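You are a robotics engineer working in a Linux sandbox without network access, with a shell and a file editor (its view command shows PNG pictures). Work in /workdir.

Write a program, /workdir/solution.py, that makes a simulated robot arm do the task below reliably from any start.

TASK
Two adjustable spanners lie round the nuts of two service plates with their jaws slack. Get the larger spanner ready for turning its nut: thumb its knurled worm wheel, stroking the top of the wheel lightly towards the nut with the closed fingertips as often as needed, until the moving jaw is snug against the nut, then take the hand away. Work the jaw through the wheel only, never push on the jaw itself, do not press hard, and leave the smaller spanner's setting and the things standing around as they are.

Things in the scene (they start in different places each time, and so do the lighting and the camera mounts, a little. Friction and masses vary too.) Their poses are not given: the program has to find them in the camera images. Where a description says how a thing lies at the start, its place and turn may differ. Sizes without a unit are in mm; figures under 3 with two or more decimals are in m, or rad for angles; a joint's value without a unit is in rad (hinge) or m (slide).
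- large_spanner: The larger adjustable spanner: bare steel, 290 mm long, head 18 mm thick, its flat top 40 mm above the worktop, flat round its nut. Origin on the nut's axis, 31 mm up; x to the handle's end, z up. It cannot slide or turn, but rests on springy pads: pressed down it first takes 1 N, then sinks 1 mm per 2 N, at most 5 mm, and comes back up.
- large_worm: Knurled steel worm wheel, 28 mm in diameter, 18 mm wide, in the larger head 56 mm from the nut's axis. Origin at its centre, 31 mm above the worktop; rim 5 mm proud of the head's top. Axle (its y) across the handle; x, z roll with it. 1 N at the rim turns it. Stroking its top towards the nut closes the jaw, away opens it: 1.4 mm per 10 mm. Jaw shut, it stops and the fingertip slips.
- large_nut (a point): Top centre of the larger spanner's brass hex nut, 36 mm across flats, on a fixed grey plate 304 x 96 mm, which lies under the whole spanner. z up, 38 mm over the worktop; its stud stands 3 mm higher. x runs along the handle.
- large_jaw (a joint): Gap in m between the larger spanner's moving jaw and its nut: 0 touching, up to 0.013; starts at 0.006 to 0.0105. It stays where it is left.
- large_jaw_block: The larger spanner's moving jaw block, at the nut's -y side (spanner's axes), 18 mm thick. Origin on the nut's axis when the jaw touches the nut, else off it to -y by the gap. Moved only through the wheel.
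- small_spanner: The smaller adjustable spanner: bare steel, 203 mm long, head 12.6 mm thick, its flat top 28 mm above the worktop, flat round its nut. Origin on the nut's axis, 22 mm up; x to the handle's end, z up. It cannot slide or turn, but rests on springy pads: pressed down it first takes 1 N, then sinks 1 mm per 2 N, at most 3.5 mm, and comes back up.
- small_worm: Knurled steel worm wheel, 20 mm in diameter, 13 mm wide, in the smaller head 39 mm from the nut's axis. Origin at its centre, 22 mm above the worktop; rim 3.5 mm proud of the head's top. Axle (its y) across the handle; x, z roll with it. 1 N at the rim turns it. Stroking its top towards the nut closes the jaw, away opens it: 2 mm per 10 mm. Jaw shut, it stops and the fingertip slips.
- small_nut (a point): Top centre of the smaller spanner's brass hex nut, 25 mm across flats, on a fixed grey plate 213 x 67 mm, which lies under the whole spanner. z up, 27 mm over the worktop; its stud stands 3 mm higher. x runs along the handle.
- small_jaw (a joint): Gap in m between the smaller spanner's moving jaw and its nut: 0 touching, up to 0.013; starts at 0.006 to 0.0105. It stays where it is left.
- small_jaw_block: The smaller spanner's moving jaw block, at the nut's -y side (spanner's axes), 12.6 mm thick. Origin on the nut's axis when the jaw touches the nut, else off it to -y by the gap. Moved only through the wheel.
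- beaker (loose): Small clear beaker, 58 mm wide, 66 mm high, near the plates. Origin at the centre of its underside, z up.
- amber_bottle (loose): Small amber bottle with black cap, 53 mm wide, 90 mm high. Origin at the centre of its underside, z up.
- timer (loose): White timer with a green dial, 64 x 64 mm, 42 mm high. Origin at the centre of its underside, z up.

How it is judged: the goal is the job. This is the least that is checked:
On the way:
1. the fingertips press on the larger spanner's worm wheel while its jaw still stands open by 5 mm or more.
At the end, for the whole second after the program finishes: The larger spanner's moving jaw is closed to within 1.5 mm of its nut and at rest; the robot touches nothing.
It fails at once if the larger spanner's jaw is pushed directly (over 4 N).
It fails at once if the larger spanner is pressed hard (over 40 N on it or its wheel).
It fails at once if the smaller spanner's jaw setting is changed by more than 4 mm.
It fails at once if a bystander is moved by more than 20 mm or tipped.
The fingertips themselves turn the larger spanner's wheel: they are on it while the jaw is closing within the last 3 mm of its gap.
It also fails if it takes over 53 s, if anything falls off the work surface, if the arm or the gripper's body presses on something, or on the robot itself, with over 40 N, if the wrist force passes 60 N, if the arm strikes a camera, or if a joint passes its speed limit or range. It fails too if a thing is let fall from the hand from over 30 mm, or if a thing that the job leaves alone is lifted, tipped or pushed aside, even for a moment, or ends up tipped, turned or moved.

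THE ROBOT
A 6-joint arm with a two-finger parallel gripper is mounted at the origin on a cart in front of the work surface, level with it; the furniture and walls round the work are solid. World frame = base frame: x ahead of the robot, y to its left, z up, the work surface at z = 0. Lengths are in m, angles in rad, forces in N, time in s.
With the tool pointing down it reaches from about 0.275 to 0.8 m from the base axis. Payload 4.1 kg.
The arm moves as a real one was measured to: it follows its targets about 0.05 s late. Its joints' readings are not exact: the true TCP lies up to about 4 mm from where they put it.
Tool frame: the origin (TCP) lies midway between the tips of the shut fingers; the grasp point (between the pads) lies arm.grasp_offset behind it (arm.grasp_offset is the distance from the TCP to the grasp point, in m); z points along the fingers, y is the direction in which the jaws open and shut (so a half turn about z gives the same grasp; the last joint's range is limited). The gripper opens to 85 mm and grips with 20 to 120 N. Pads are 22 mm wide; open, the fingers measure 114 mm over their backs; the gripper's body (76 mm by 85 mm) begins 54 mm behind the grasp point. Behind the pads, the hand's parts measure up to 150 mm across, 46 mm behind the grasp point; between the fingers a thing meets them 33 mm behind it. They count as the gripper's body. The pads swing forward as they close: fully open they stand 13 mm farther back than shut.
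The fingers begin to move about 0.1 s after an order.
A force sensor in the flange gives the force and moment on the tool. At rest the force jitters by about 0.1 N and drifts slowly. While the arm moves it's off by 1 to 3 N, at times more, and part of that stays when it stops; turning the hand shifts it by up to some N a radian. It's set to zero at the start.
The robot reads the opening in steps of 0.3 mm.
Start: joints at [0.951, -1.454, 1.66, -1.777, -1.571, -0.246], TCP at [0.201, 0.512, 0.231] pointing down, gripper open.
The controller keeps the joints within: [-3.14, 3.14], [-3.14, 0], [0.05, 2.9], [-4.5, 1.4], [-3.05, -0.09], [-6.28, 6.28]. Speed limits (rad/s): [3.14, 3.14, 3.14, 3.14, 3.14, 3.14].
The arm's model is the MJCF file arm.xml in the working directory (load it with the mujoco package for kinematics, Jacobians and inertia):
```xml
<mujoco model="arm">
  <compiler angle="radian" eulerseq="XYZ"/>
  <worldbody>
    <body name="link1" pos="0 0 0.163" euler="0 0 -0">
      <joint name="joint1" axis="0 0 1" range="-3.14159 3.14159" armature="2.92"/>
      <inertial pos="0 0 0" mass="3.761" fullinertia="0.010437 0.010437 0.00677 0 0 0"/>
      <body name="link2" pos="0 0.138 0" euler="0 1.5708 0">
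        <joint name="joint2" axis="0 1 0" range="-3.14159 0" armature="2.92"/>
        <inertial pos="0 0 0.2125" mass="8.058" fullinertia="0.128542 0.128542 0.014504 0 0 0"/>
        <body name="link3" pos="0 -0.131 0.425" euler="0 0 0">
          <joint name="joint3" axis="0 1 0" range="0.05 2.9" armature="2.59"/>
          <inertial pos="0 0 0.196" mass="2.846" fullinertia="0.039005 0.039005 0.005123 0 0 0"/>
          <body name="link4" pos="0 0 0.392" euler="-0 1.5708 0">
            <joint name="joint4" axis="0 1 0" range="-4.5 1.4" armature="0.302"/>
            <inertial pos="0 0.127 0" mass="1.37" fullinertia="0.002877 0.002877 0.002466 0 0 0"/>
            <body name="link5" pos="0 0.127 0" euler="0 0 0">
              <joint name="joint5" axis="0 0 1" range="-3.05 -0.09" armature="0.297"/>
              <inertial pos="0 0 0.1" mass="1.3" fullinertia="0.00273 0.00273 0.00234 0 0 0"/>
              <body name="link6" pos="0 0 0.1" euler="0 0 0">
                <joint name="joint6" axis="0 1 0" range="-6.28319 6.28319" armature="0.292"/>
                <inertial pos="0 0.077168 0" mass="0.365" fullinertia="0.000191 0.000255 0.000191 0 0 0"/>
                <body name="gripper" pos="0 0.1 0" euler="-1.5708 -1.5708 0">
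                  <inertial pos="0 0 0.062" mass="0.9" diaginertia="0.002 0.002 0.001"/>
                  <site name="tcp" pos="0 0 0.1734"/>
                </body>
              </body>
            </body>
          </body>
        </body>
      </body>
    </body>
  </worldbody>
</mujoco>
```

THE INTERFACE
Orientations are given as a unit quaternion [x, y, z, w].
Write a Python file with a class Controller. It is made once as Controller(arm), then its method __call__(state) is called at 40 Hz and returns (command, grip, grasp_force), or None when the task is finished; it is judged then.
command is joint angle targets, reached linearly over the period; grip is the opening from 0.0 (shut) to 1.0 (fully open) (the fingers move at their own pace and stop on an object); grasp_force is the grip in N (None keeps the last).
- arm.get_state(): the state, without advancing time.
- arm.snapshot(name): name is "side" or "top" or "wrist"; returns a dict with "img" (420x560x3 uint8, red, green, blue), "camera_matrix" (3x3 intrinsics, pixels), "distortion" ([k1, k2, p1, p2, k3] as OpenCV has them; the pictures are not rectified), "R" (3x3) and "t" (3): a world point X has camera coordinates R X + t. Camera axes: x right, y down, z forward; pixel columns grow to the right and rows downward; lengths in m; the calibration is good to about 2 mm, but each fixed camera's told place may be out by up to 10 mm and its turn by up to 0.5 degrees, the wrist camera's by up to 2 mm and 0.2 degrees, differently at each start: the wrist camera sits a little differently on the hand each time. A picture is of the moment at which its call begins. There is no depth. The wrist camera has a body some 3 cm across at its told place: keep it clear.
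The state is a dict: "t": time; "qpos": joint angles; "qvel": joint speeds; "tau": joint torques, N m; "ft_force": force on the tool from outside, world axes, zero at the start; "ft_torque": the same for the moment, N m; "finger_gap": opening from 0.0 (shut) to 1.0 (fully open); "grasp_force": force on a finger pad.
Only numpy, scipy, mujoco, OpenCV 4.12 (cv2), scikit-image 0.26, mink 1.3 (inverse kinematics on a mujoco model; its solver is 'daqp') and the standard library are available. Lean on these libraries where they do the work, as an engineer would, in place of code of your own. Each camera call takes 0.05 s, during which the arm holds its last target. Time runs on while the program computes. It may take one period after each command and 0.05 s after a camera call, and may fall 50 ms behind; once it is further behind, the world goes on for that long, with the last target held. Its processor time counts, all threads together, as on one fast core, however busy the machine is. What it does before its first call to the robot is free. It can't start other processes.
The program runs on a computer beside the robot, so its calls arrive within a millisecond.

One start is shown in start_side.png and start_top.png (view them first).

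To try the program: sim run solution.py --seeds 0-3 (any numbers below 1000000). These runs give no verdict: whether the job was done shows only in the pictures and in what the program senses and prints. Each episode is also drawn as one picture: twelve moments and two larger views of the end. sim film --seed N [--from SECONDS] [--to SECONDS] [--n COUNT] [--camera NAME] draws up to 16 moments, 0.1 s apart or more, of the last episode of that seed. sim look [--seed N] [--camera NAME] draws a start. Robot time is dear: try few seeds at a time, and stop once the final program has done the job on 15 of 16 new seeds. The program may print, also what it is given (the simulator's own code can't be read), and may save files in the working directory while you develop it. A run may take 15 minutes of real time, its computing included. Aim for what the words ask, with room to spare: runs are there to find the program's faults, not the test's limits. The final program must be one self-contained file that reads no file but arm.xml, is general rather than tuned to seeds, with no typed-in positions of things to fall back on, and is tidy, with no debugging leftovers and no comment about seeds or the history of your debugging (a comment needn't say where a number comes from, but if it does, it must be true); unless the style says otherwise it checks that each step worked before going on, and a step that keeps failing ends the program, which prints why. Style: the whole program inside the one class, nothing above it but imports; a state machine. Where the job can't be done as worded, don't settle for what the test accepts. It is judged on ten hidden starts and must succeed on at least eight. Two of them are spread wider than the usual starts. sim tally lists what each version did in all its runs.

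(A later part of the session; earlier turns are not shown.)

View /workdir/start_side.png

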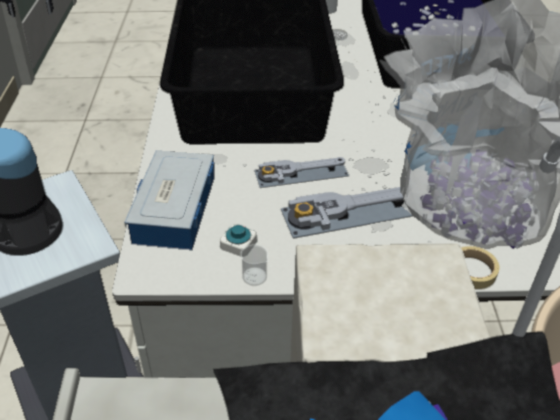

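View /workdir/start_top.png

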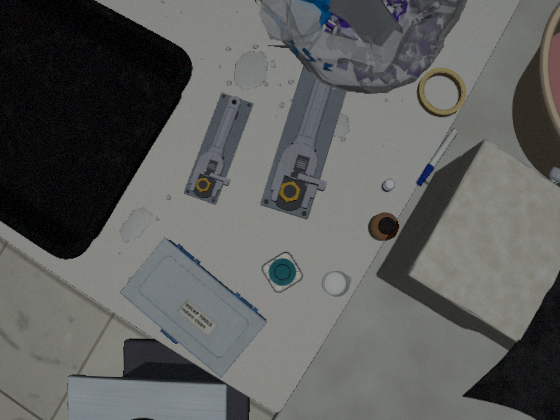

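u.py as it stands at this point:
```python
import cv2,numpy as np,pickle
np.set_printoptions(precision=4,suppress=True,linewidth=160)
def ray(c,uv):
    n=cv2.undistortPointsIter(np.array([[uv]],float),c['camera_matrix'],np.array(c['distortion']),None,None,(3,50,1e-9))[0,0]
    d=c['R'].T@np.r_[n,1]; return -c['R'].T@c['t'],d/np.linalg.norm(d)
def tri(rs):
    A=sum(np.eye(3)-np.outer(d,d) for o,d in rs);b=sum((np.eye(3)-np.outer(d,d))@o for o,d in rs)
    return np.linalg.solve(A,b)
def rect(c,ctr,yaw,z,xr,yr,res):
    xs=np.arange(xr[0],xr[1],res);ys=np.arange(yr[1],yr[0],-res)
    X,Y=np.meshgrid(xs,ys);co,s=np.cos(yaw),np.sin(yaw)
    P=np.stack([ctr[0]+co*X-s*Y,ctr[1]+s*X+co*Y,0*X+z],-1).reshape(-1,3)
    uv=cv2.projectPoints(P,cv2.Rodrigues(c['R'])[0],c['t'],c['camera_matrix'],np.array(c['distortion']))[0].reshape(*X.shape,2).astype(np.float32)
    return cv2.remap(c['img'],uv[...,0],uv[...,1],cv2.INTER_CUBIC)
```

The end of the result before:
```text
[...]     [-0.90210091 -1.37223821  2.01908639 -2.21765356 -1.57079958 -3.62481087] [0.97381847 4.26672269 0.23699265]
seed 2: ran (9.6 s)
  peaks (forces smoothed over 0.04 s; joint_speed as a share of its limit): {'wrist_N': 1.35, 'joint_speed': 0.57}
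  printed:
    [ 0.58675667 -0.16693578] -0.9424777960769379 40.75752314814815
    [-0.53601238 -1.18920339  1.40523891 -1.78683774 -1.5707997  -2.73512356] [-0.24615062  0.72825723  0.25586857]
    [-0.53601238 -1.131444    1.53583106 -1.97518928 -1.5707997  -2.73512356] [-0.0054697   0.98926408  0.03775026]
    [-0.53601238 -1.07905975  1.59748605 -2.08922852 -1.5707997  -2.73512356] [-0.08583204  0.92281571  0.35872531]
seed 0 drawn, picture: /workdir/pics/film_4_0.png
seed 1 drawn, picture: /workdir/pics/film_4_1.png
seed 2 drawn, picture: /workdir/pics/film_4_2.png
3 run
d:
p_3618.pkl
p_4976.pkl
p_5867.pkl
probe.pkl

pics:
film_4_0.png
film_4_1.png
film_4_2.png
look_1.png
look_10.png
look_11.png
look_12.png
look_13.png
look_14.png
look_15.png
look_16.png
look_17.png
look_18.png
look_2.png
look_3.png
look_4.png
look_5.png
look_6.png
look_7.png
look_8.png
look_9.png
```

```bash
cd /workdir; python -c "
from u import *
rows=[]
for f in ('4976','3618','5867'):
    o=pickle.load(open(f'd/p_{f}.pkl','rb'))
    rows.append(np.hstack([o[z]['img'] for z in (0.2,0.12,0.07)]))
cv2.imwrite('m.png',np.vstack(rows)[...,::-1])
"
```

View /workdir/m.png

View /workdir/pics/film_4_1.png

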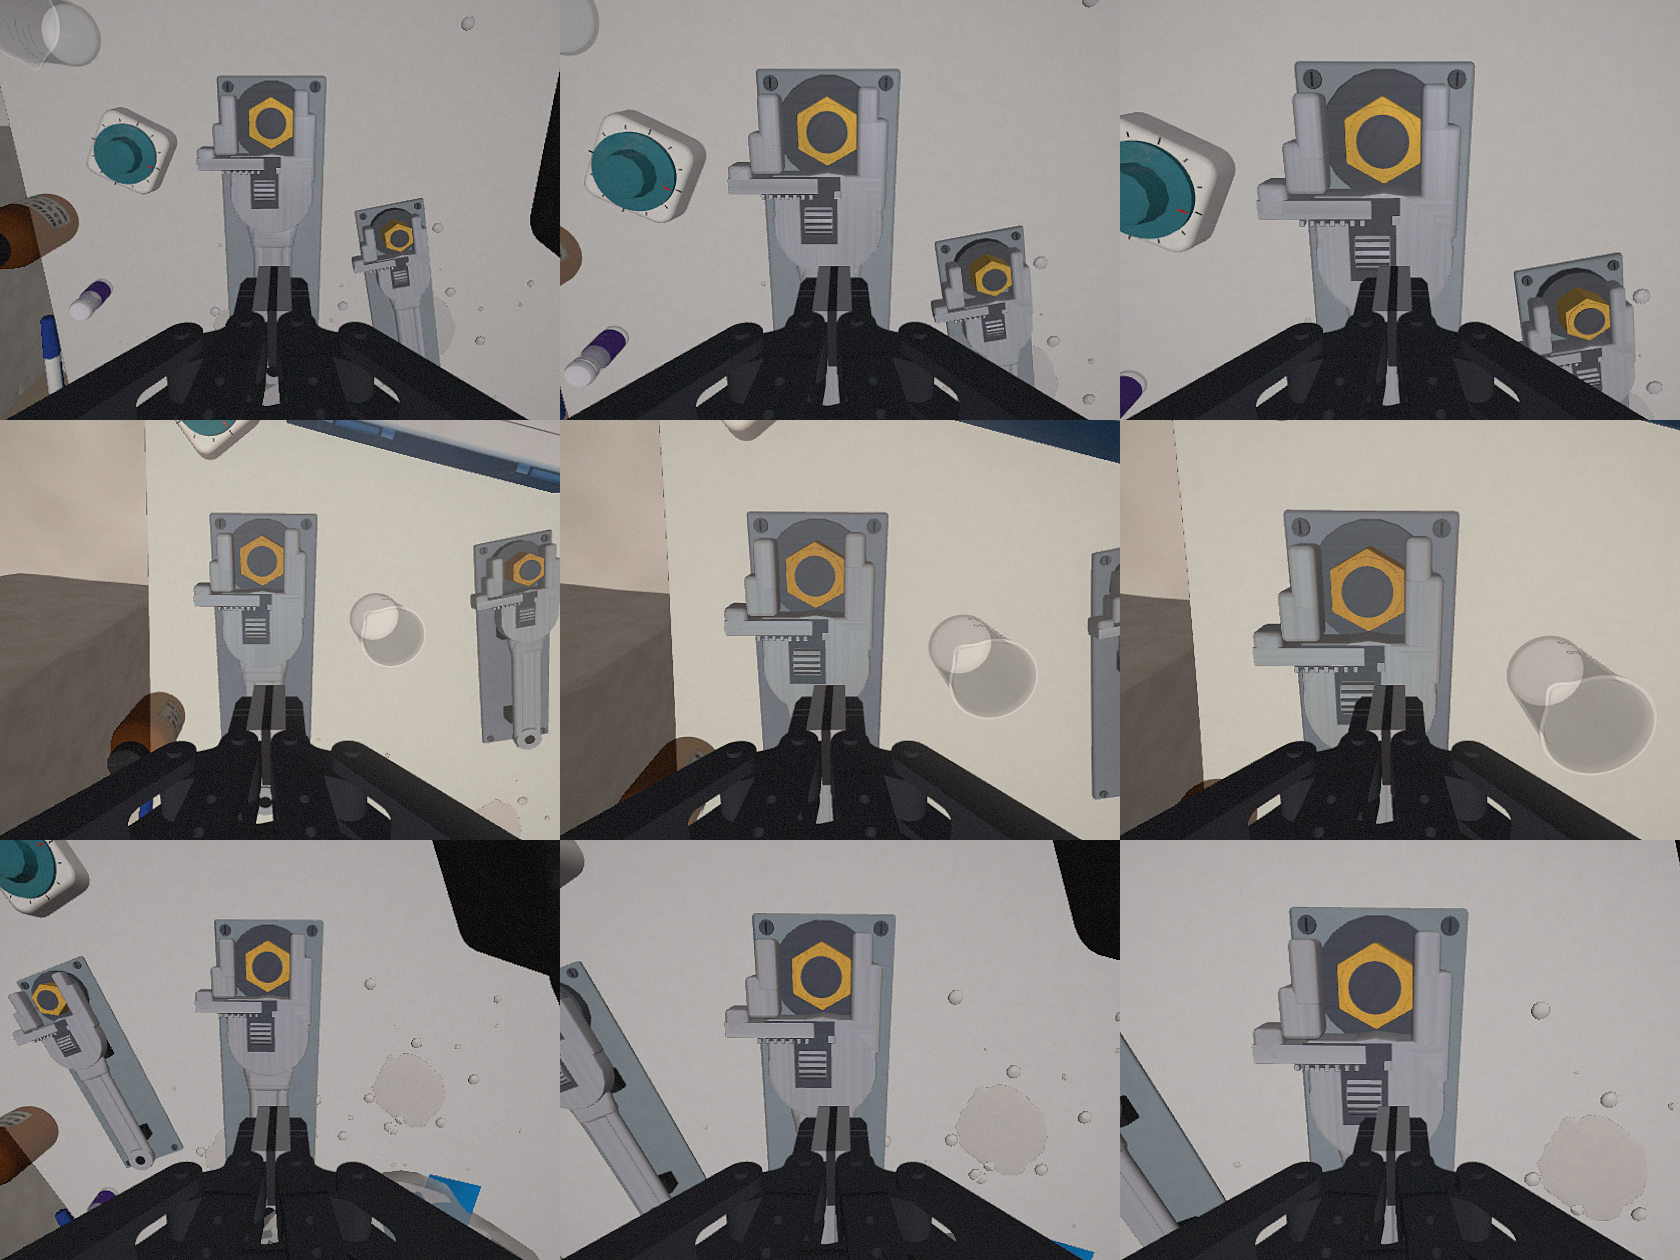

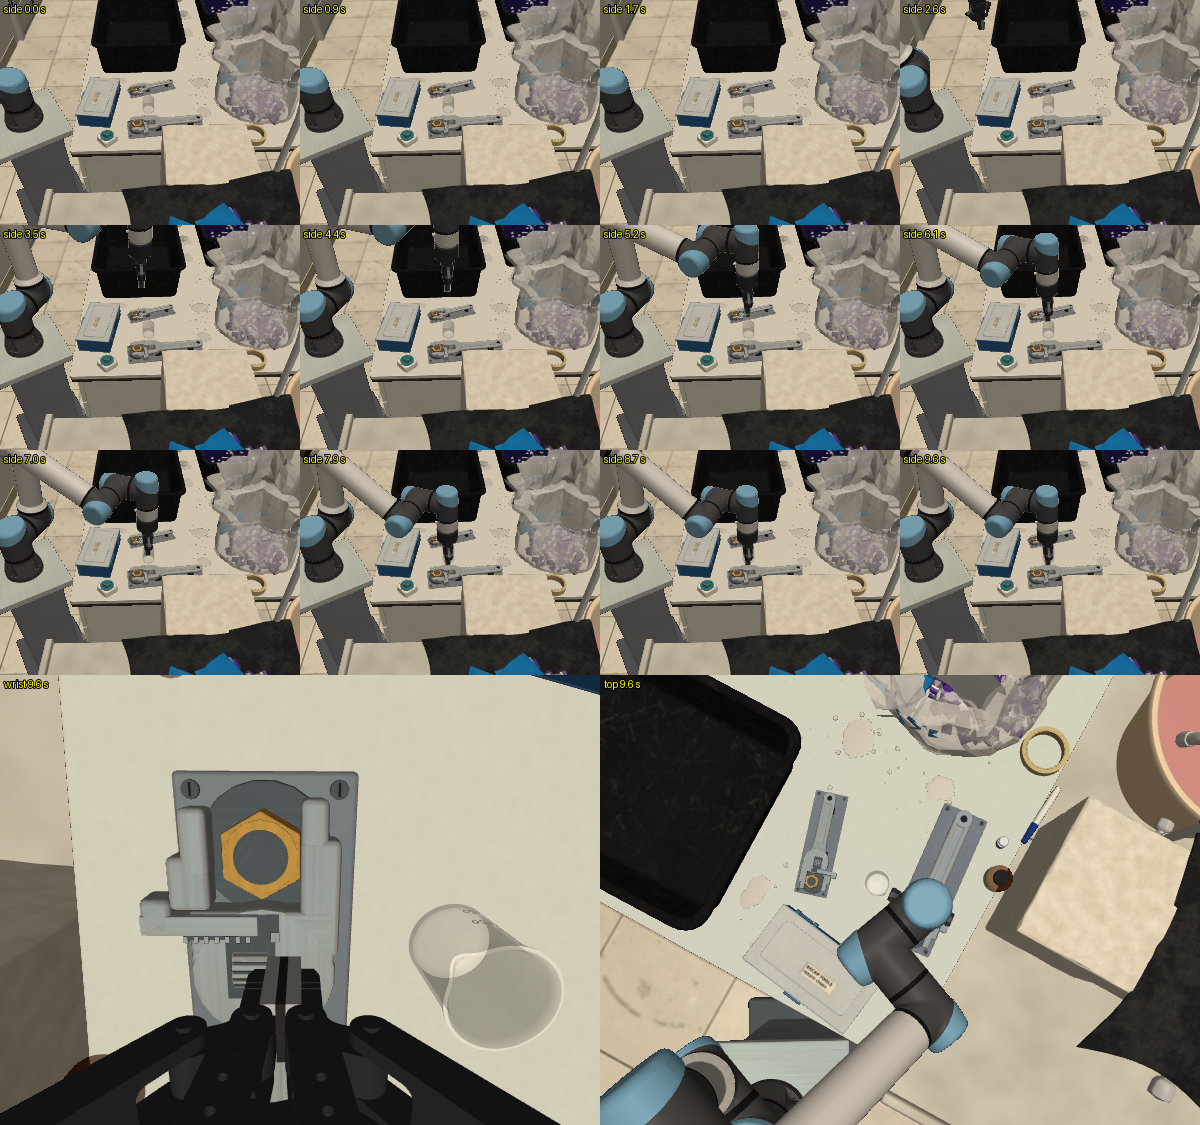

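```bash
cd /workdir; cat > t2.py <<'E'
from u import *
from scipy.optimize import least_squares
rows=[]
for f in ('4976','3618','5867'):
    o=pickle.load(open(f'd/p_{f}.pkl','rb'));row=[]
    for z in (0.2,0.12,0.07):
        c=o[z];res=0.00025
        v=rect(c,o['nut'],o['a'],0.038,(-.04,.04),(-.04,.04),res).astype(np.float32)
        hsv=cv2.cvtColor(cv2.GaussianBlur(v,(0,0),1),cv2.COLOR_RGB2HSV)
        m=((hsv[...,0]>25)&(hsv[...,0]<55)&(hsv[...,1]>0.4)).astype(np.uint8)
        m&=hsv[...,2]>0.75*np.median(hsv[...,2][m>0])
        k=max(cv2.findContours(m,cv2.RETR_EXTERNAL,cv2.CHAIN_APPROX_NONE)[0],key=cv2.contourArea)[:,0]
        P=np.c_[-.04+k[:,0]*res,.04-k[:,1]*res]*1e3
        def r(x):
            a=x[2]+np.pi/6+np.arange(6)*np.pi/3
            return ((P-x[:2])@np.array([np.cos(a),np.sin(a)])).max(1)-x[3]
        s=least_squares(r,[*P.mean(0),0,18],loss='soft_l1',f_scale=.2);x=s.x
        a=o['a'];ctr=o['nut']+np.array([[np.cos(a),-np.sin(a)],[np.sin(a),np.cos(a)]])@x[:2]/1e3
        print(f,z,ctr,np.degrees(a+x[2]),x[3],np.std(s.fun),c['st']['qpos'],-c['R'].T@c['t'])
        if z<0.2:
            v=rect(c,ctr,a+x[2],0.040,(-.04,.09),(-.06,.04),0.0002)
            for X in range(-40,90,10): cv2.line(v,((X+40)*5,0),((X+40)*5,12),(255,0,0))
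            for Y in range(-60,40,10): cv2.line(v,(0,(40-Y)*5),(12,(40-Y)*5),(255,0,0))
            cv2.line(v,(0,200),(650,200),(0,255,0));cv2.line(v,(480,0),(480,500),(0,255,0))
            row.append(v)
    rows.append(np.hstack(row))
cv2.imwrite('m.png',np.vstack(rows)[...,::-1])
E
python t2.py
```

View /workdir/m.png

```text
4976 0.2 [ 0.4926 -0.2224] -30.439738329531625 17.672582738461262 0.11246238685354742 [-0.6485 -1.321   1.5826 -1.8325 -1.5708 -3.2664] [ 0.4798 -0.2021  0.3422]
4976 0.12 [ 0.4925 -0.2216] -29.93635108117529 17.67543714658142 0.09535131945655025 [-0.6485 -1.2544  1.7129 -2.0293 -1.5708 -3.2664] [ 0.4798 -0.2021  0.2622]
4976 0.07 [ 0.4925 -0.2212] -29.94100885299093 17.67130994072235 0.08312477972581542 [-0.6485 -1.1951  1.7755 -2.1512 -1.5708 -3.2664] [ 0.4798 -0.2021  0.2122]
3618 0.2 [ 0.3673 -0.3017] -24.04431983163571 17.697428710597283 0.1068487166138698 [-0.9021 -1.5199  1.8152 -1.866  -1.5708 -3.6248] [ 0.3424 -0.2702  0.3422]
3618 0.12 [ 0.3672 -0.3011] -24.402023997888293 17.704095909721136 0.09574485317953862 [-0.9021 -1.4425  1.9517 -2.08   -1.5708 -3.6248] [ 0.3424 -0.2702  0.2622]
3618 0.07 [ 0.3671 -0.3008] -24.173777428955788 17.66528812570177 0.0826212021817991 [-0.9021 -1.3722  2.0191 -2.2176 -1.5708 -3.6248] [ 0.3424 -0.2702  0.2122]
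5867 0.2 [ 0.5797 -0.173 ] -54.54257828117236 17.68435745728611 0.12183651101418162 [-0.536  -1.1892  1.4052 -1.7868 -1.5708 -2.7351] [ 0.5767 -0.1454  0.3422]
5867 0.12 [ 0.5793 -0.1727] -54.46010721804218 17.63055383957728 0.127955118797106 [-0.536  -1.1314  1.5358 -1.9752 -1.5708 -2.7351] [ 0.5767 -0.1454  0.2622]
5867 0.07 [ 0.5792 -0.1724] -54.25689223529502 17.639407239124797 0.10245082644527999 [-0.536  -1.0791  1.5975 -2.0892 -1.5708 -2.7351] [ 0.5767 -0.1454  0.2122]
```

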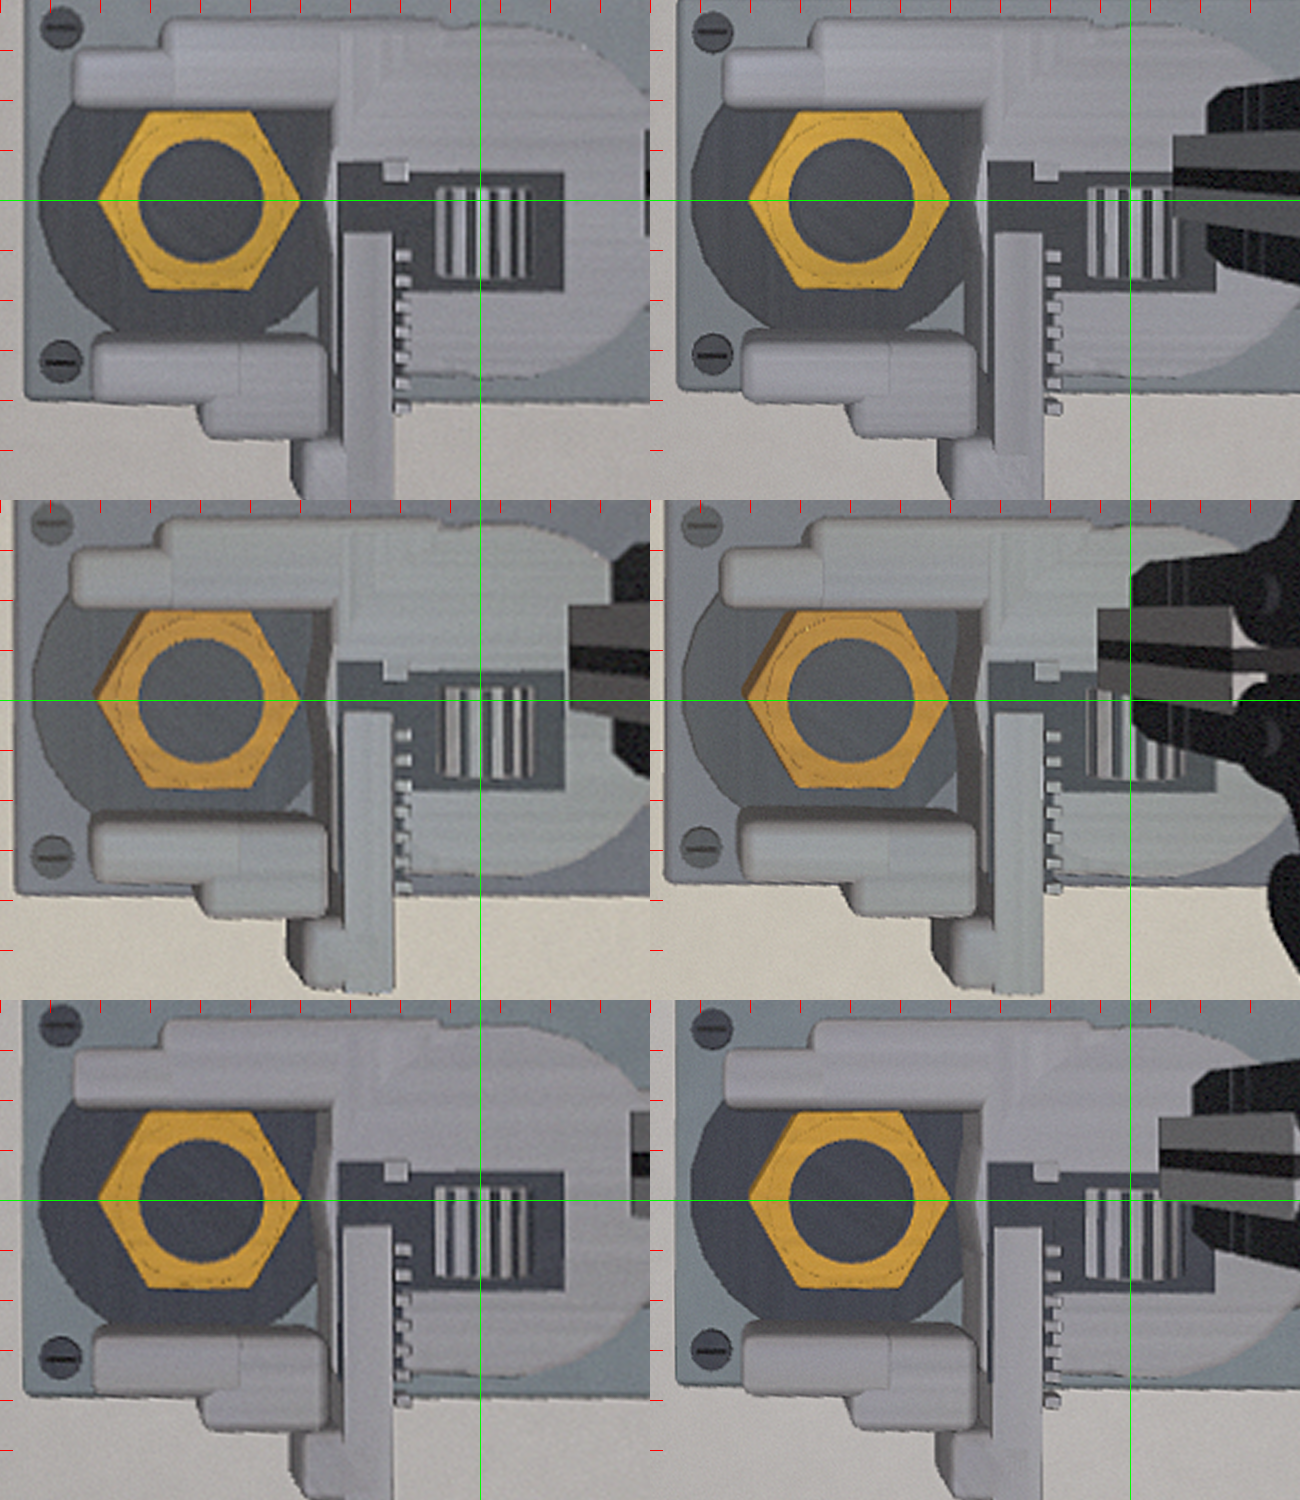

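```bash
cd /workdir; cat > solution.py <<'E'
import cv2
import mink
import mujoco
import numpy as np
from scipy.optimize import least_squares
from scipy.spatial.transform import Rotation


class Controller:
    """Closes the larger spanner's jaw on its nut by thumbing the worm wheel.

    The top camera finds the spanner and the wrist camera places it exactly.
    The shut fingertips then stroke the wheel, the jaw's gap being read from a
    picture after every stroke, until the jaw is at the nut and moves no more.

    Each state is a method that is called once the motion under way has ended
    and returns the next state:

        find > travel > look > inspect > gauge > touch > stroke > lift > back
                                           | ^------------------------------'
                                           '> withdraw > finish

    The spanner's frame has its origin on the worktop under the nut's axis,
    x along the handle and z up. Units are m, rad, s and N.
    """

    PERIOD = 0.025
    ATTEMPTS = 3

    # The larger spanner, in its frame.
    NUT_FLATS = 0.036
    NUT_TOP = 0.038
    HEAD_TOP = 0.040
    WHEEL = np.array([0.056, -0.0063])
    WHEEL_TOP = 0.045
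    RACK_X = (0.030, 0.036)        # strip along the top of the jaw's rack
    RACK_END_SHUT = 0.0038         # y of the rack's end with the jaw on the nut
    PAD_PRELOAD = 1.0
    PAD_STIFFNESS = 2000.0

    # Free motion.
    TRAVEL_HEIGHT = 0.30
    LOOK_HEIGHT = 0.14
    FIRST_CLEARANCE = 0.010        # over the wheel, before its height is felt
    CLEARANCE = 0.004
    FORCE_LIMIT = 20.0

    # Stroking.
    STROKE = 0.014                 # keeps the wheel's crest under the 22 mm tips
    PRESS_FORCE = 4.0
    PRESS_FORCE_MAX = 8.0
    TOUCH_SPEED = 0.008
    TOUCH_REACH = 0.009            # deepest search below the wheel's nominal top
    SNUG_GAP = 0.0008
    LEAST_PROGRESS = 0.0003
    LAST_STROKE_TIME = 46.0

    def __init__(self, arm):
        self.arm = arm
        self.kinematics = mink.Configuration(mujoco.MjModel.from_xml_path("arm.xml"))
        self.tcp_task = mink.FrameTask("tcp", "site", position_cost=1.0, orientation_cost=1.0)

        self.sensed = arm.get_state()
        self.joints = np.array(self.sensed["qpos"])
        self.kinematics.update(self.joints)
        tcp = self.kinematics.get_transform_frame_to_world("tcp", "site")
        axes = tcp.rotation().as_matrix()
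        self.pose = np.r_[tcp.translation(), np.arctan2(axes[1, 0], axes[0, 0])]  # x, y, z, yaw
        self.path = []

        self.spanner = None        # x, y, heading
        self.hover_height = self.WHEEL_TOP + self.FIRST_CLEARANCE
        self.press_force = self.PRESS_FORCE
        self.force_zero = np.zeros(3)
        self.gap = None
        self.strokes = 0
        self.idle_strokes = 0
        self.failed_attempts = 0
        self.failure = None
        self.state = self.find

    def __call__(self, state):
        self.sensed = state
        if self.failure is None and np.linalg.norm(state["ft_force"]) > self.FORCE_LIMIT:
            self.state = self.give_up("the hand met an unexpected force")
        if not self.path:
            self.state = self.state()
            if self.state is None:
                return None
        if self.path:
            self.pose = self.path.pop(0)
            self.joints = self.solve_joints(self.pose)
        return self.joints, 0.0, 40.0

    # ---------------------------------------------------------------- states

    def find(self):
        """Find the larger spanner from above and rise clear of the furniture."""
        picture = self.arm.snapshot("top")
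        nut = self.find_large_nut(picture)
        heading = None if nut is None else self.find_heading(picture, nut)
        if heading is None:
            return self.retry("the top camera does not show the larger spanner")
        self.failed_attempts = 0
        self.spanner = np.r_[nut, heading]
        self.glide(self.at_height(self.TRAVEL_HEIGHT), 0.8)
        return self.travel

    def travel(self):
        self.glide(self.over_wheel(0.0, self.TRAVEL_HEIGHT), 4.5)
        return self.look

    def look(self):
        self.glide(self.over_wheel(self.STROKE / 2, self.LOOK_HEIGHT), 1.5, settle=0.3)
        return self.inspect

    def inspect(self):
        """Place the spanner exactly and make sure of its wheel before going down."""
        if self.sensed["finger_gap"] > 0.05:
            return self.retry("the fingers have not shut")
        picture = self.arm.snapshot("wrist")
        spanner = self.fit_nut(picture)
        if spanner is None or not self.shows_wheel(picture, spanner):
            return self.retry("the wrist camera does not show the nut and the wheel")
        self.failed_attempts = 0
        self.spanner = spanner
        self.glide(self.over_wheel(self.STROKE / 2, self.hover_height), 1.5, settle=0.3)
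        return self.gauge

    def gauge(self):
        """Read the jaw's gap and decide whether another stroke is needed."""
        picture = self.arm.snapshot("wrist")
        spanner = self.fit_nut(picture)
        gap = None if spanner is None else self.read_gap(picture, spanner)
        if gap is None:
            return self.retry("the jaw's gap cannot be read")
        self.failed_attempts = 0
        stalled = self.gap is not None and self.gap - gap < self.LEAST_PROGRESS
        self.gap = gap
        print(f"gap after {self.strokes} strokes: {gap * 1000:.1f} mm")

        if stalled and gap < self.SNUG_GAP:
            return self.withdraw
        self.idle_strokes = self.idle_strokes + 1 if stalled else 0
        if self.idle_strokes > self.ATTEMPTS:
            return self.give_up("stroking the wheel does not move the jaw")
        if self.sensed["t"] > self.LAST_STROKE_TIME:
            return self.give_up("no time is left for another stroke")
        if stalled:
            self.press_force = min(self.press_force + 1.5, self.PRESS_FORCE_MAX)
        self.force_zero = np.array(self.sensed["ft_force"])
        return self.touch

    def touch(self):
        """Creep down until the fingertips bear on the wheel."""
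        load = self.load()
        if load >= self.press_force:
            sunk = (load - self.PAD_PRELOAD) / self.PAD_STIFFNESS
            self.hover_height = self.pose[2] + sunk + self.CLEARANCE
            return self.stroke
        if self.pose[2] < self.WHEEL_TOP - self.TOUCH_REACH:
            return self.give_up("the fingertips do not feel the wheel")
        self.path.append(self.at_height(self.pose[2] - self.TOUCH_SPEED * self.PERIOD))
        return self.touch

    def stroke(self):
        """Roll the wheel's top towards the nut; the springy pads keep up the pressure."""
        self.strokes += 1
        self.glide(self.over_wheel(-self.STROKE / 2, self.pose[2]), 0.9, settle=0.1)
        return self.lift

    def lift(self):
        self.glide(self.at_height(self.hover_height), 0.35, settle=0.1)
        return self.back

    def back(self):
        """Return over the wheel, but only once the fingertips are off it."""
        self.glide(self.over_wheel(self.STROKE / 2, self.hover_height), 0.45, settle=0.2)
        return self.gauge

    def withdraw(self):
        self.glide(self.at_height(max(self.pose[2], self.LOOK_HEIGHT)), 1.2, settle=0.2)
        return self.finish

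    def finish(self):
        if self.failure:
            print(f"stopped: {self.failure}")
        else:
            print(f"done: the jaw is snug after {self.strokes} strokes")
        return None

    def retry(self, reason):
        """Run the present state again after a pause, unless it keeps failing."""
        self.failed_attempts += 1
        if self.failed_attempts >= self.ATTEMPTS:
            return self.give_up(reason)
        self.glide(self.pose, 0.2)
        return self.state

    def give_up(self, reason):
        self.failure = reason
        self.path.clear()
        return self.withdraw

    # ------------------------------------------------------ motion and force

    def over_wheel(self, along, height):
        """Pose `along` the handle from the wheel, the wrist camera on the nut's side."""
        xy = self.to_world(self.spanner, self.WHEEL + [along, 0.0])
        turn = (self.spanner[2] - self.pose[3]) % (2 * np.pi) - np.pi
        return np.r_[xy, height, self.pose[3] + turn]

    def at_height(self, height):
        return np.r_[self.pose[:2], height, self.pose[3]]

    def glide(self, goal, duration, settle=0.0):
        """Queue a straight minimum-jerk move, and a pause at its end."""
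        phase = np.linspace(0.0, 1.0, round(duration / self.PERIOD) + 1)[1:]
        blend = phase**3 * (10 - 15 * phase + 6 * phase**2)
        self.path = list(self.pose + np.outer(blend, goal - self.pose))
        self.path += [goal] * round(settle / self.PERIOD)

    def solve_joints(self, pose):
        """Joint angles for a pose with the tool pointing down."""
        axes = Rotation.from_euler("xz", [np.pi, pose[3]]).as_matrix()
        self.tcp_task.set_target(
            mink.SE3.from_rotation_and_translation(mink.SO3.from_matrix(axes), pose[:3]))
        for _ in range(2):
            step = mink.solve_ik(self.kinematics, [self.tcp_task], 1.0, "daqp", damping=1e-6)
            self.kinematics.integrate_inplace(step, 1.0)
        return self.kinematics.q.copy()

    def load(self):
        """Upward force on the fingertips."""
        return self.sensed["ft_force"][2] - self.force_zero[2]

    # ---------------------------------------------------------------- vision

    @staticmethod
    def to_world(frame, points):
        """World x, y of points given in a level frame (x, y, heading)."""
        cos, sin = np.cos(frame[2]), np.sin(frame[2])
        return frame[:2] + points @ np.array([[cos, sin], [-sin, cos]])

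    def plan_view(self, picture, frame, height, xs, ys):
        """The picture resampled on a level grid in a frame: columns at xs, rows at ys."""
        xy = self.to_world(frame, np.stack(np.meshgrid(xs, ys), axis=-1))
        points = np.dstack([xy, np.full(xy.shape[:2], height)]).reshape(-1, 3)
        pixels, _ = cv2.projectPoints(
            points, cv2.Rodrigues(picture["R"])[0], picture["t"],
            picture["camera_matrix"], np.asarray(picture["distortion"]))
        pixels = pixels.reshape(xy.shape).astype(np.float32)
        return cv2.remap(picture["img"].astype(np.float32), pixels, None, cv2.INTER_LINEAR)

    @staticmethod
    def brass_outlines(view, white):
        """Outlines of the upward-facing brass in a view, `white` being the light's colour."""
        hue, saturation, value = cv2.split(cv2.cvtColor(view / white, cv2.COLOR_RGB2HSV))
        brass = (hue > 31) & (hue < 54) & (saturation > 0.4) & (value > 0.45)
        return cv2.findContours(brass.astype(np.uint8), cv2.RETR_EXTERNAL, cv2.CHAIN_APPROX_NONE)[0]

    def find_large_nut(self, picture):
        """World x, y of the brass hexagon of the larger nut's size, or None."""
        cell = 0.0015
        xs, ys = np.arange(0.1, 0.85, cell), np.arange(-0.7, 0.3, cell)
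        view = self.plan_view(picture, np.zeros(3), self.NUT_TOP, xs, ys)
        white = np.median(view[::4, ::4], axis=(0, 1))
        hexagon_area = np.sqrt(3) / 2 * self.NUT_FLATS**2
        nut, least_error = None, 0.3
        for outline in self.brass_outlines(view, white):
            area = cv2.contourArea(cv2.convexHull(outline)) * cell**2
            centre, radius = cv2.minEnclosingCircle(outline)
            error = max(abs(area / hexagon_area - 1),
                        abs(radius * cell * np.sqrt(3) / self.NUT_FLATS - 1))
            if error < least_error:
                nut, least_error = np.array([xs[0], ys[0]]) + cell * np.array(centre), error
        return nut

    def find_heading(self, picture, nut):
        """Direction from the nut in which its plate's two long edges show best, or None."""
        xs = np.arange(0.08, 0.22, 0.005)
        ys = np.array([-0.056, -0.040, 0.040, 0.056])  # just outside and inside the edges
        headings = np.radians(np.arange(-180, 180, 2))
        scores = []
        for heading in headings:
            grey = self.plan_view(picture, np.r_[nut, heading], 0.005, xs, ys).mean(axis=2) + 1
            contrast = 1 - grey[[1, 2]] / grey[[0, 3]]
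            scores.append(np.median(contrast, axis=1).min())
        best = np.argmax(scores)
        return headings[best] if scores[best] > 0.05 else None

    def fit_nut(self, picture):
        """The spanner's frame from a hexagon fitted to its nut in a wrist picture, or None."""
        cell = 0.0004
        grid = np.arange(-0.055, 0.055, cell)
        view = self.plan_view(picture, self.spanner, self.NUT_TOP, grid, grid)
        outlines = self.brass_outlines(view, np.median(view[::4, ::4], axis=(0, 1)))
        if not outlines:
            return None
        points = grid[max(outlines, key=cv2.contourArea)[:, 0]]

        def misfit(hexagon):
            normals = hexagon[2] + np.radians(np.arange(30, 390, 60))
            reach = (points - hexagon[:2]) @ np.array([np.cos(normals), np.sin(normals)])
            return reach.max(axis=1) - hexagon[3] / 2

        fit = least_squares(misfit, [*points.mean(axis=0), 0.0, self.NUT_FLATS],
                            loss="cauchy", f_scale=cell / 2, x_scale="jac", gtol=None, max_nfev=40)
        if abs(fit.x[3] - self.NUT_FLATS) > 0.003 or np.median(np.abs(fit.fun)) > cell:
            return None
        return np.r_[self.to_world(self.spanner, fit.x[:2]), self.spanner[2] + fit.x[2]]

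    def shows_wheel(self, picture, spanner):
        """Whether the dark window round the wheel is where the spanner's frame puts it."""
        xs, ys = np.arange(-0.012, 0.021, 0.0005), np.arange(-0.018, 0.018, 0.0005)
        grey = self.plan_view(picture, spanner, self.HEAD_TOP,
                              xs + self.WHEEL[0], ys + self.WHEEL[1]).mean(axis=2)
        x, y = np.meshgrid(xs, ys)
        window = (x < 0.0168) & (np.abs(y) < 0.012)
        wheel = (np.abs(x) < 0.010) & (np.abs(y) < 0.009)
        return np.corrcoef(grey[~wheel], ~window[~wheel])[0, 1] > 0.5

    def read_gap(self, picture, spanner):
        """The jaw's gap, from where its bright rack ends in the dark slot, or None."""
        cell = 0.0001
        gaps = np.arange(-0.002, 0.015, cell)
        grey = self.plan_view(picture, spanner, self.HEAD_TOP, np.linspace(*self.RACK_X, 16),
                              self.RACK_END_SHUT - gaps).mean(axis=(1, 2))
        reach = 7
        step = np.convolve(grey, np.r_[np.ones(reach), 0, -np.ones(reach)], "valid") / reach
        edge = np.argmax(step)
        return gaps[edge + reach] if step[edge] > 0.1 * grey.max() else None
E
cat > devtail.py <<'E'

import pickle,time
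_B=Controller
class Controller(_B):
    def __init__(s,arm):
        class A:
            def get_state(_): return arm.get_state()
            def snapshot(_,n):
                p=arm.snapshot(n); s.pics.append((n,s.sensed['t'],p,s.spanner)); return p
        s.pics=[];s.log=[]
        super().__init__(A())
    def __call__(s,st):
        r=super().__call__(st)
        s.log.append((st['t'],s.state.__name__ if s.state else '',s.pose.copy(),st['qpos'],st['ft_force'],st['finger_gap'],s.force_zero))
        if r is None:
            n='d/r_%d.pkl'%int(time.time()*10%1e6);print(n)
            pickle.dump((s.pics,s.log),open(n,'wb'))
        return r
E
cat > t3.py <<'E'
from u import *
import time
from solution import Controller
o=pickle.load(open('d/probe.pkl','rb'))
class A:
    def get_state(s): return o['st']
C=Controller(A())
ims=[cv2.imread(f'pics/look_{i}.png')[...,::-1] for i in range(7,19)]+[cv2.imread('start_top.png')[...,::-1],o['top']['img']]
for im in ims:
    c=dict(o['top'],img=np.ascontiguousarray(im));t=time.time()
    n=C.find_large_nut(c);t1=time.time();h=C.find_heading(c,n);print(n,np.degrees(h),t1-t,time.time()-t1)
for f in ('4976','3618','5867'):
    p=pickle.load(open(f'd/p_{f}.pkl','rb'))
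    for z in (.2,.12,.07):
        C.spanner=np.r_[p['nut'],p['a']+.1];t=time.time()
        s=C.fit_nut(p[z]);print(s,np.degrees(s[2]),C.shows_wheel(p[z],s),C.read_gap(p[z],s),time.time()-t)
E
python t3.py
```

```text
[ 0.3997 -0.2725] -24.000000000000004 0.165802001953125 0.034023284912109375
[ 0.5958 -0.1525] -54.0 0.0965738296508789 0.03433370590209961
[ 0.5178 -0.2957] 2.0 0.09620523452758789 0.03472328186035156
[ 0.5335 -0.1615] -12.000000000000002 0.0957186222076416 0.03583168983459473
[ 0.4885 -0.2792] -38.0 0.09841656684875488 0.0329437255859375
[ 0.5326 -0.061 ] -34.0 0.09686446189880371 0.035373687744140625
[ 0.4413 -0.1907] -42.0 0.0965890884399414 0.033687591552734375
[ 0.5545 -0.0925] -40.0 0.09780597686767578 0.03409838676452637
[ 0.4611 -0.2501] -8.0 0.1007990837097168 0.03282737731933594
[ 0.5725 -0.1277] -22.0 0.1088266372680664 0.03567075729370117
[ 0.5102 -0.1127] -56.0 0.09823775291442871 0.03295612335205078
[ 0.415  -0.2477] -20.0 0.09678125381469727 0.03609418869018555
[ 0.5128 -0.2703] -16.0 0.09762358665466309 0.03361105918884277
[ 0.4975 -0.2177] -29.999999999999996 0.15259718894958496 0.03451228141784668
[ 0.4925 -0.2223 -0.525 ] -30.078771747124108 True 0.010100000000000005 0.03354644775390625
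[ 0.4925 -0.2216 -0.5228] -29.956905603477086 True 0.010300000000000005 0.018764257431030273
[ 0.4924 -0.2212 -0.5234] -29.989671640371927 True 0.010200000000000006 0.018914222717285156
[ 0.3672 -0.3016 -0.4209] -24.1142571214031 True 0.006400000000000005 0.04046797752380371
[ 0.3671 -0.301  -0.4255] -24.377352539347175 True 0.006100000000000003 0.020111083984375
[ 0.367  -0.3007 -0.4229] -24.22791738258069 False 0.006400000000000005 0.020480871200561523
[ 0.5796 -0.173  -0.9498] -54.41757173338989 True 0.009000000000000005 0.019551753997802734
[ 0.5793 -0.1726 -0.9518] -54.535612073747274 True 0.009000000000000005 0.0208740234375
[ 0.5792 -0.1724 -0.947 ] -54.25991461788707 False 0.009200000000000005 0.018956899642944336
```

```bash
cd /workdir; cat solution.py devtail.py > dev.py; sim run dev.py --seeds 0-1
cat > pl.py <<'E'
from u import *
import sys,mujoco
m=mujoco.MjModel.from_xml_path('arm.xml');d=mujoco.MjData(m)
def load(f):
    pics,log=pickle.load(open(f,'rb'));sp=pics[-1][3];c,s=np.cos(sp[2]),np.sin(sp[2]);R=np.array([[c,s,0],[-s,c,0],[0,0,1]])
    out=[]
    for t,n,p,q,F,g,z in log:
        d.qpos[:]=q;mujoco.mj_kinematics(m,d)
        out.append([t,*(R@(d.site_xpos[0]-[*sp[:2],0]))*1e3,p[2]*1e3,*(R@(F-z))])
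    return pics,np.array(out),[l[1] for l in log]
def plot(a):
    im=np.full((420,1600,3),255,np.uint8);a=a[a[:,0]>8.5];X=(a[:,0]-8.5)/(a[-1,0]-8.5)*1590
    for v in range(-4,10,2): cv2.line(im,(0,300-v*25),(1600,300-v*25),(220,220,220));cv2.putText(im,str(v),(0,300-v*25),0,.4,(0,0,0))
    for y,col in ((a[:,7],(0,0,255)),(a[:,5],(255,0,0)),(a[:,6],(200,200,0)),(a[:,3]-45,(0,150,0)),((a[:,1]-56)/2,(150,150,150))):
        cv2.polylines(im,[np.c_[X,300-25*y].astype(np.int32)],False,col,1,cv2.LINE_AA)
    return im
if __name__=='__main__':
    cv2.imwrite('m.png',np.vstack([plot(load(f)[1]) for f in sys.argv[1:]]))
E
python pl.py d/r_*.pkl
```

View /workdir/m.png

```text
seed 0: ran (30.09 s, 0.22 s of it while the program computed)
  peaks (forces smoothed over 0.04 s; joint_speed as a share of its limit): {'wrist_N': 5.75, 'joint_speed': 0.47}
  printed:
    gap after 0 strokes: 10.1 mm
    gap after 1 strokes: 8.0 mm
    gap after 2 strokes: 6.0 mm
    gap after 3 strokes: 4.0 mm
    gap after 4 strokes: 2.1 mm
    gap after 5 strokes: 0.0 mm
    gap after 6 strokes: -0.1 mm
    done: the jaw is snug after 6 strokes
    d/r_194587.pkl
seed 1: ran (27.23 s, 0.26 s of it while the program computed)
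  peaks (forces smoothed over 0.04 s; joint_speed as a share of its limit): {'wrist_N': 6.14, 'joint_speed': 0.56}
  printed:
    gap after 0 strokes: 6.1 mm
    gap after 1 strokes: 4.1 mm
    gap after 2 strokes: 2.0 mm
    gap after 3 strokes: 0.1 mm
    gap after 4 strokes: -0.3 mm
    gap after 5 strokes: -0.3 mm
    done: the jaw is snug after 5 strokes
    d/r_194559.pkl
seed 0 drawn, picture: /workdir/pics/film_6_0.png
seed 1 drawn, picture: /workdir/pics/film_6_1.png
2 run
```

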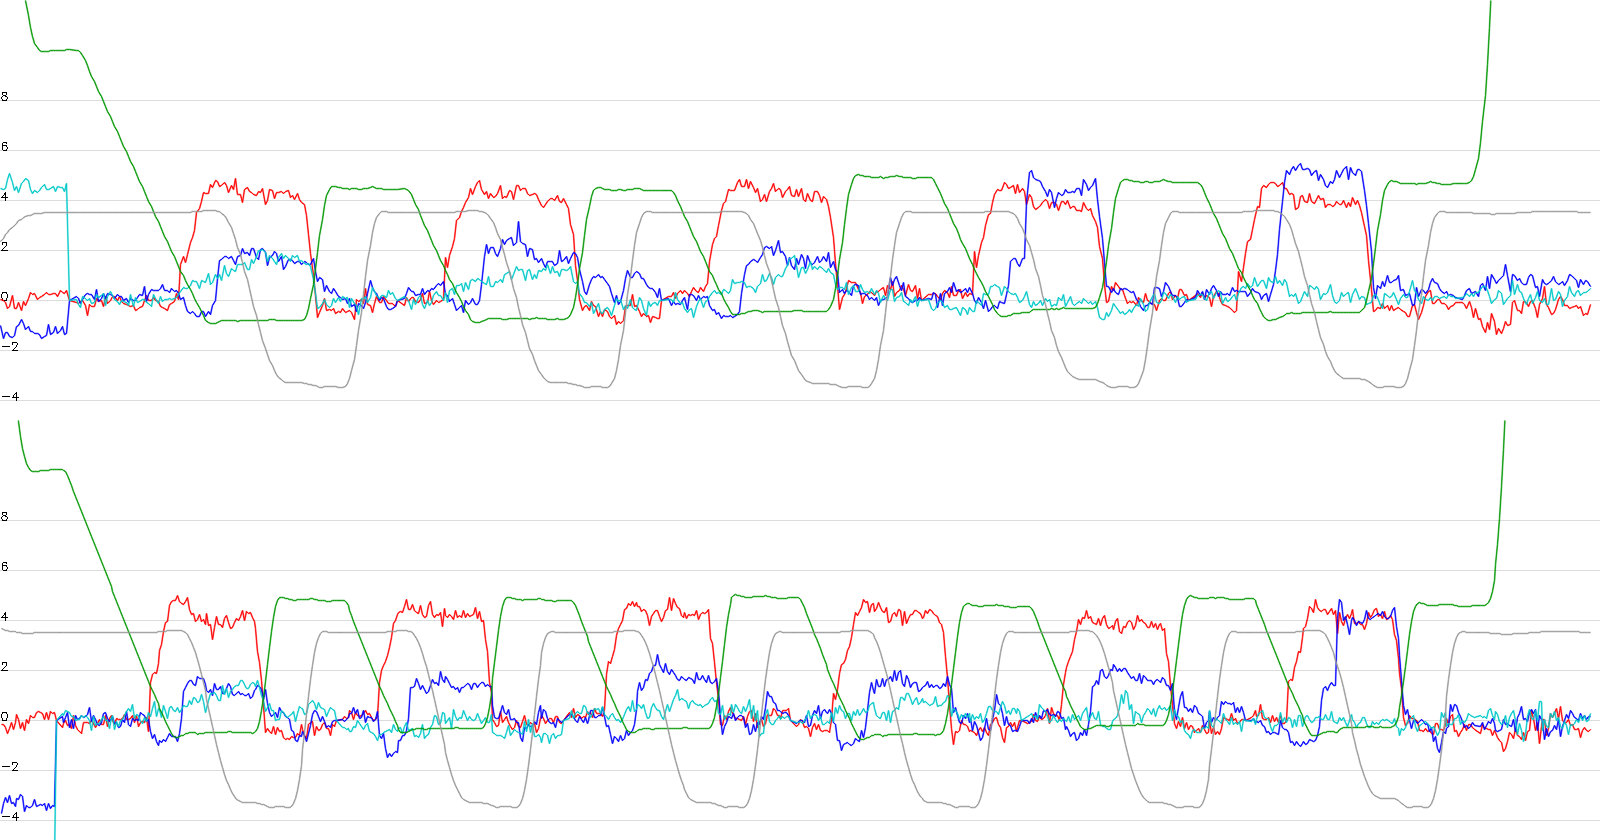

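View /workdir/pics/film_6_0.png

```bash
cd /workdir; cat > fin.py <<'E'
from pl import *
rows=[]
for f in sys.argv[1:]:
    pics,a,n=load(f);sp=pics[-1][3]
    v=rect(pics[-1][2],sp[:2],sp[2],0.040,(-.03,.07),(-.045,.035),0.00025).copy()
    cv2.putText(v,f[4:-4],(5,15),0,.5,(255,0,0));rows.append(v[:320,:400])
while len(rows)%4: rows.append(rows[0]*0)
cv2.imwrite('w.png',np.vstack([np.hstack(rows[i:i+4]) for i in range(0,len(rows),4)])[...,::-1])
E
python fin.py d/r_*.pkl
```

View /workdir/w.png

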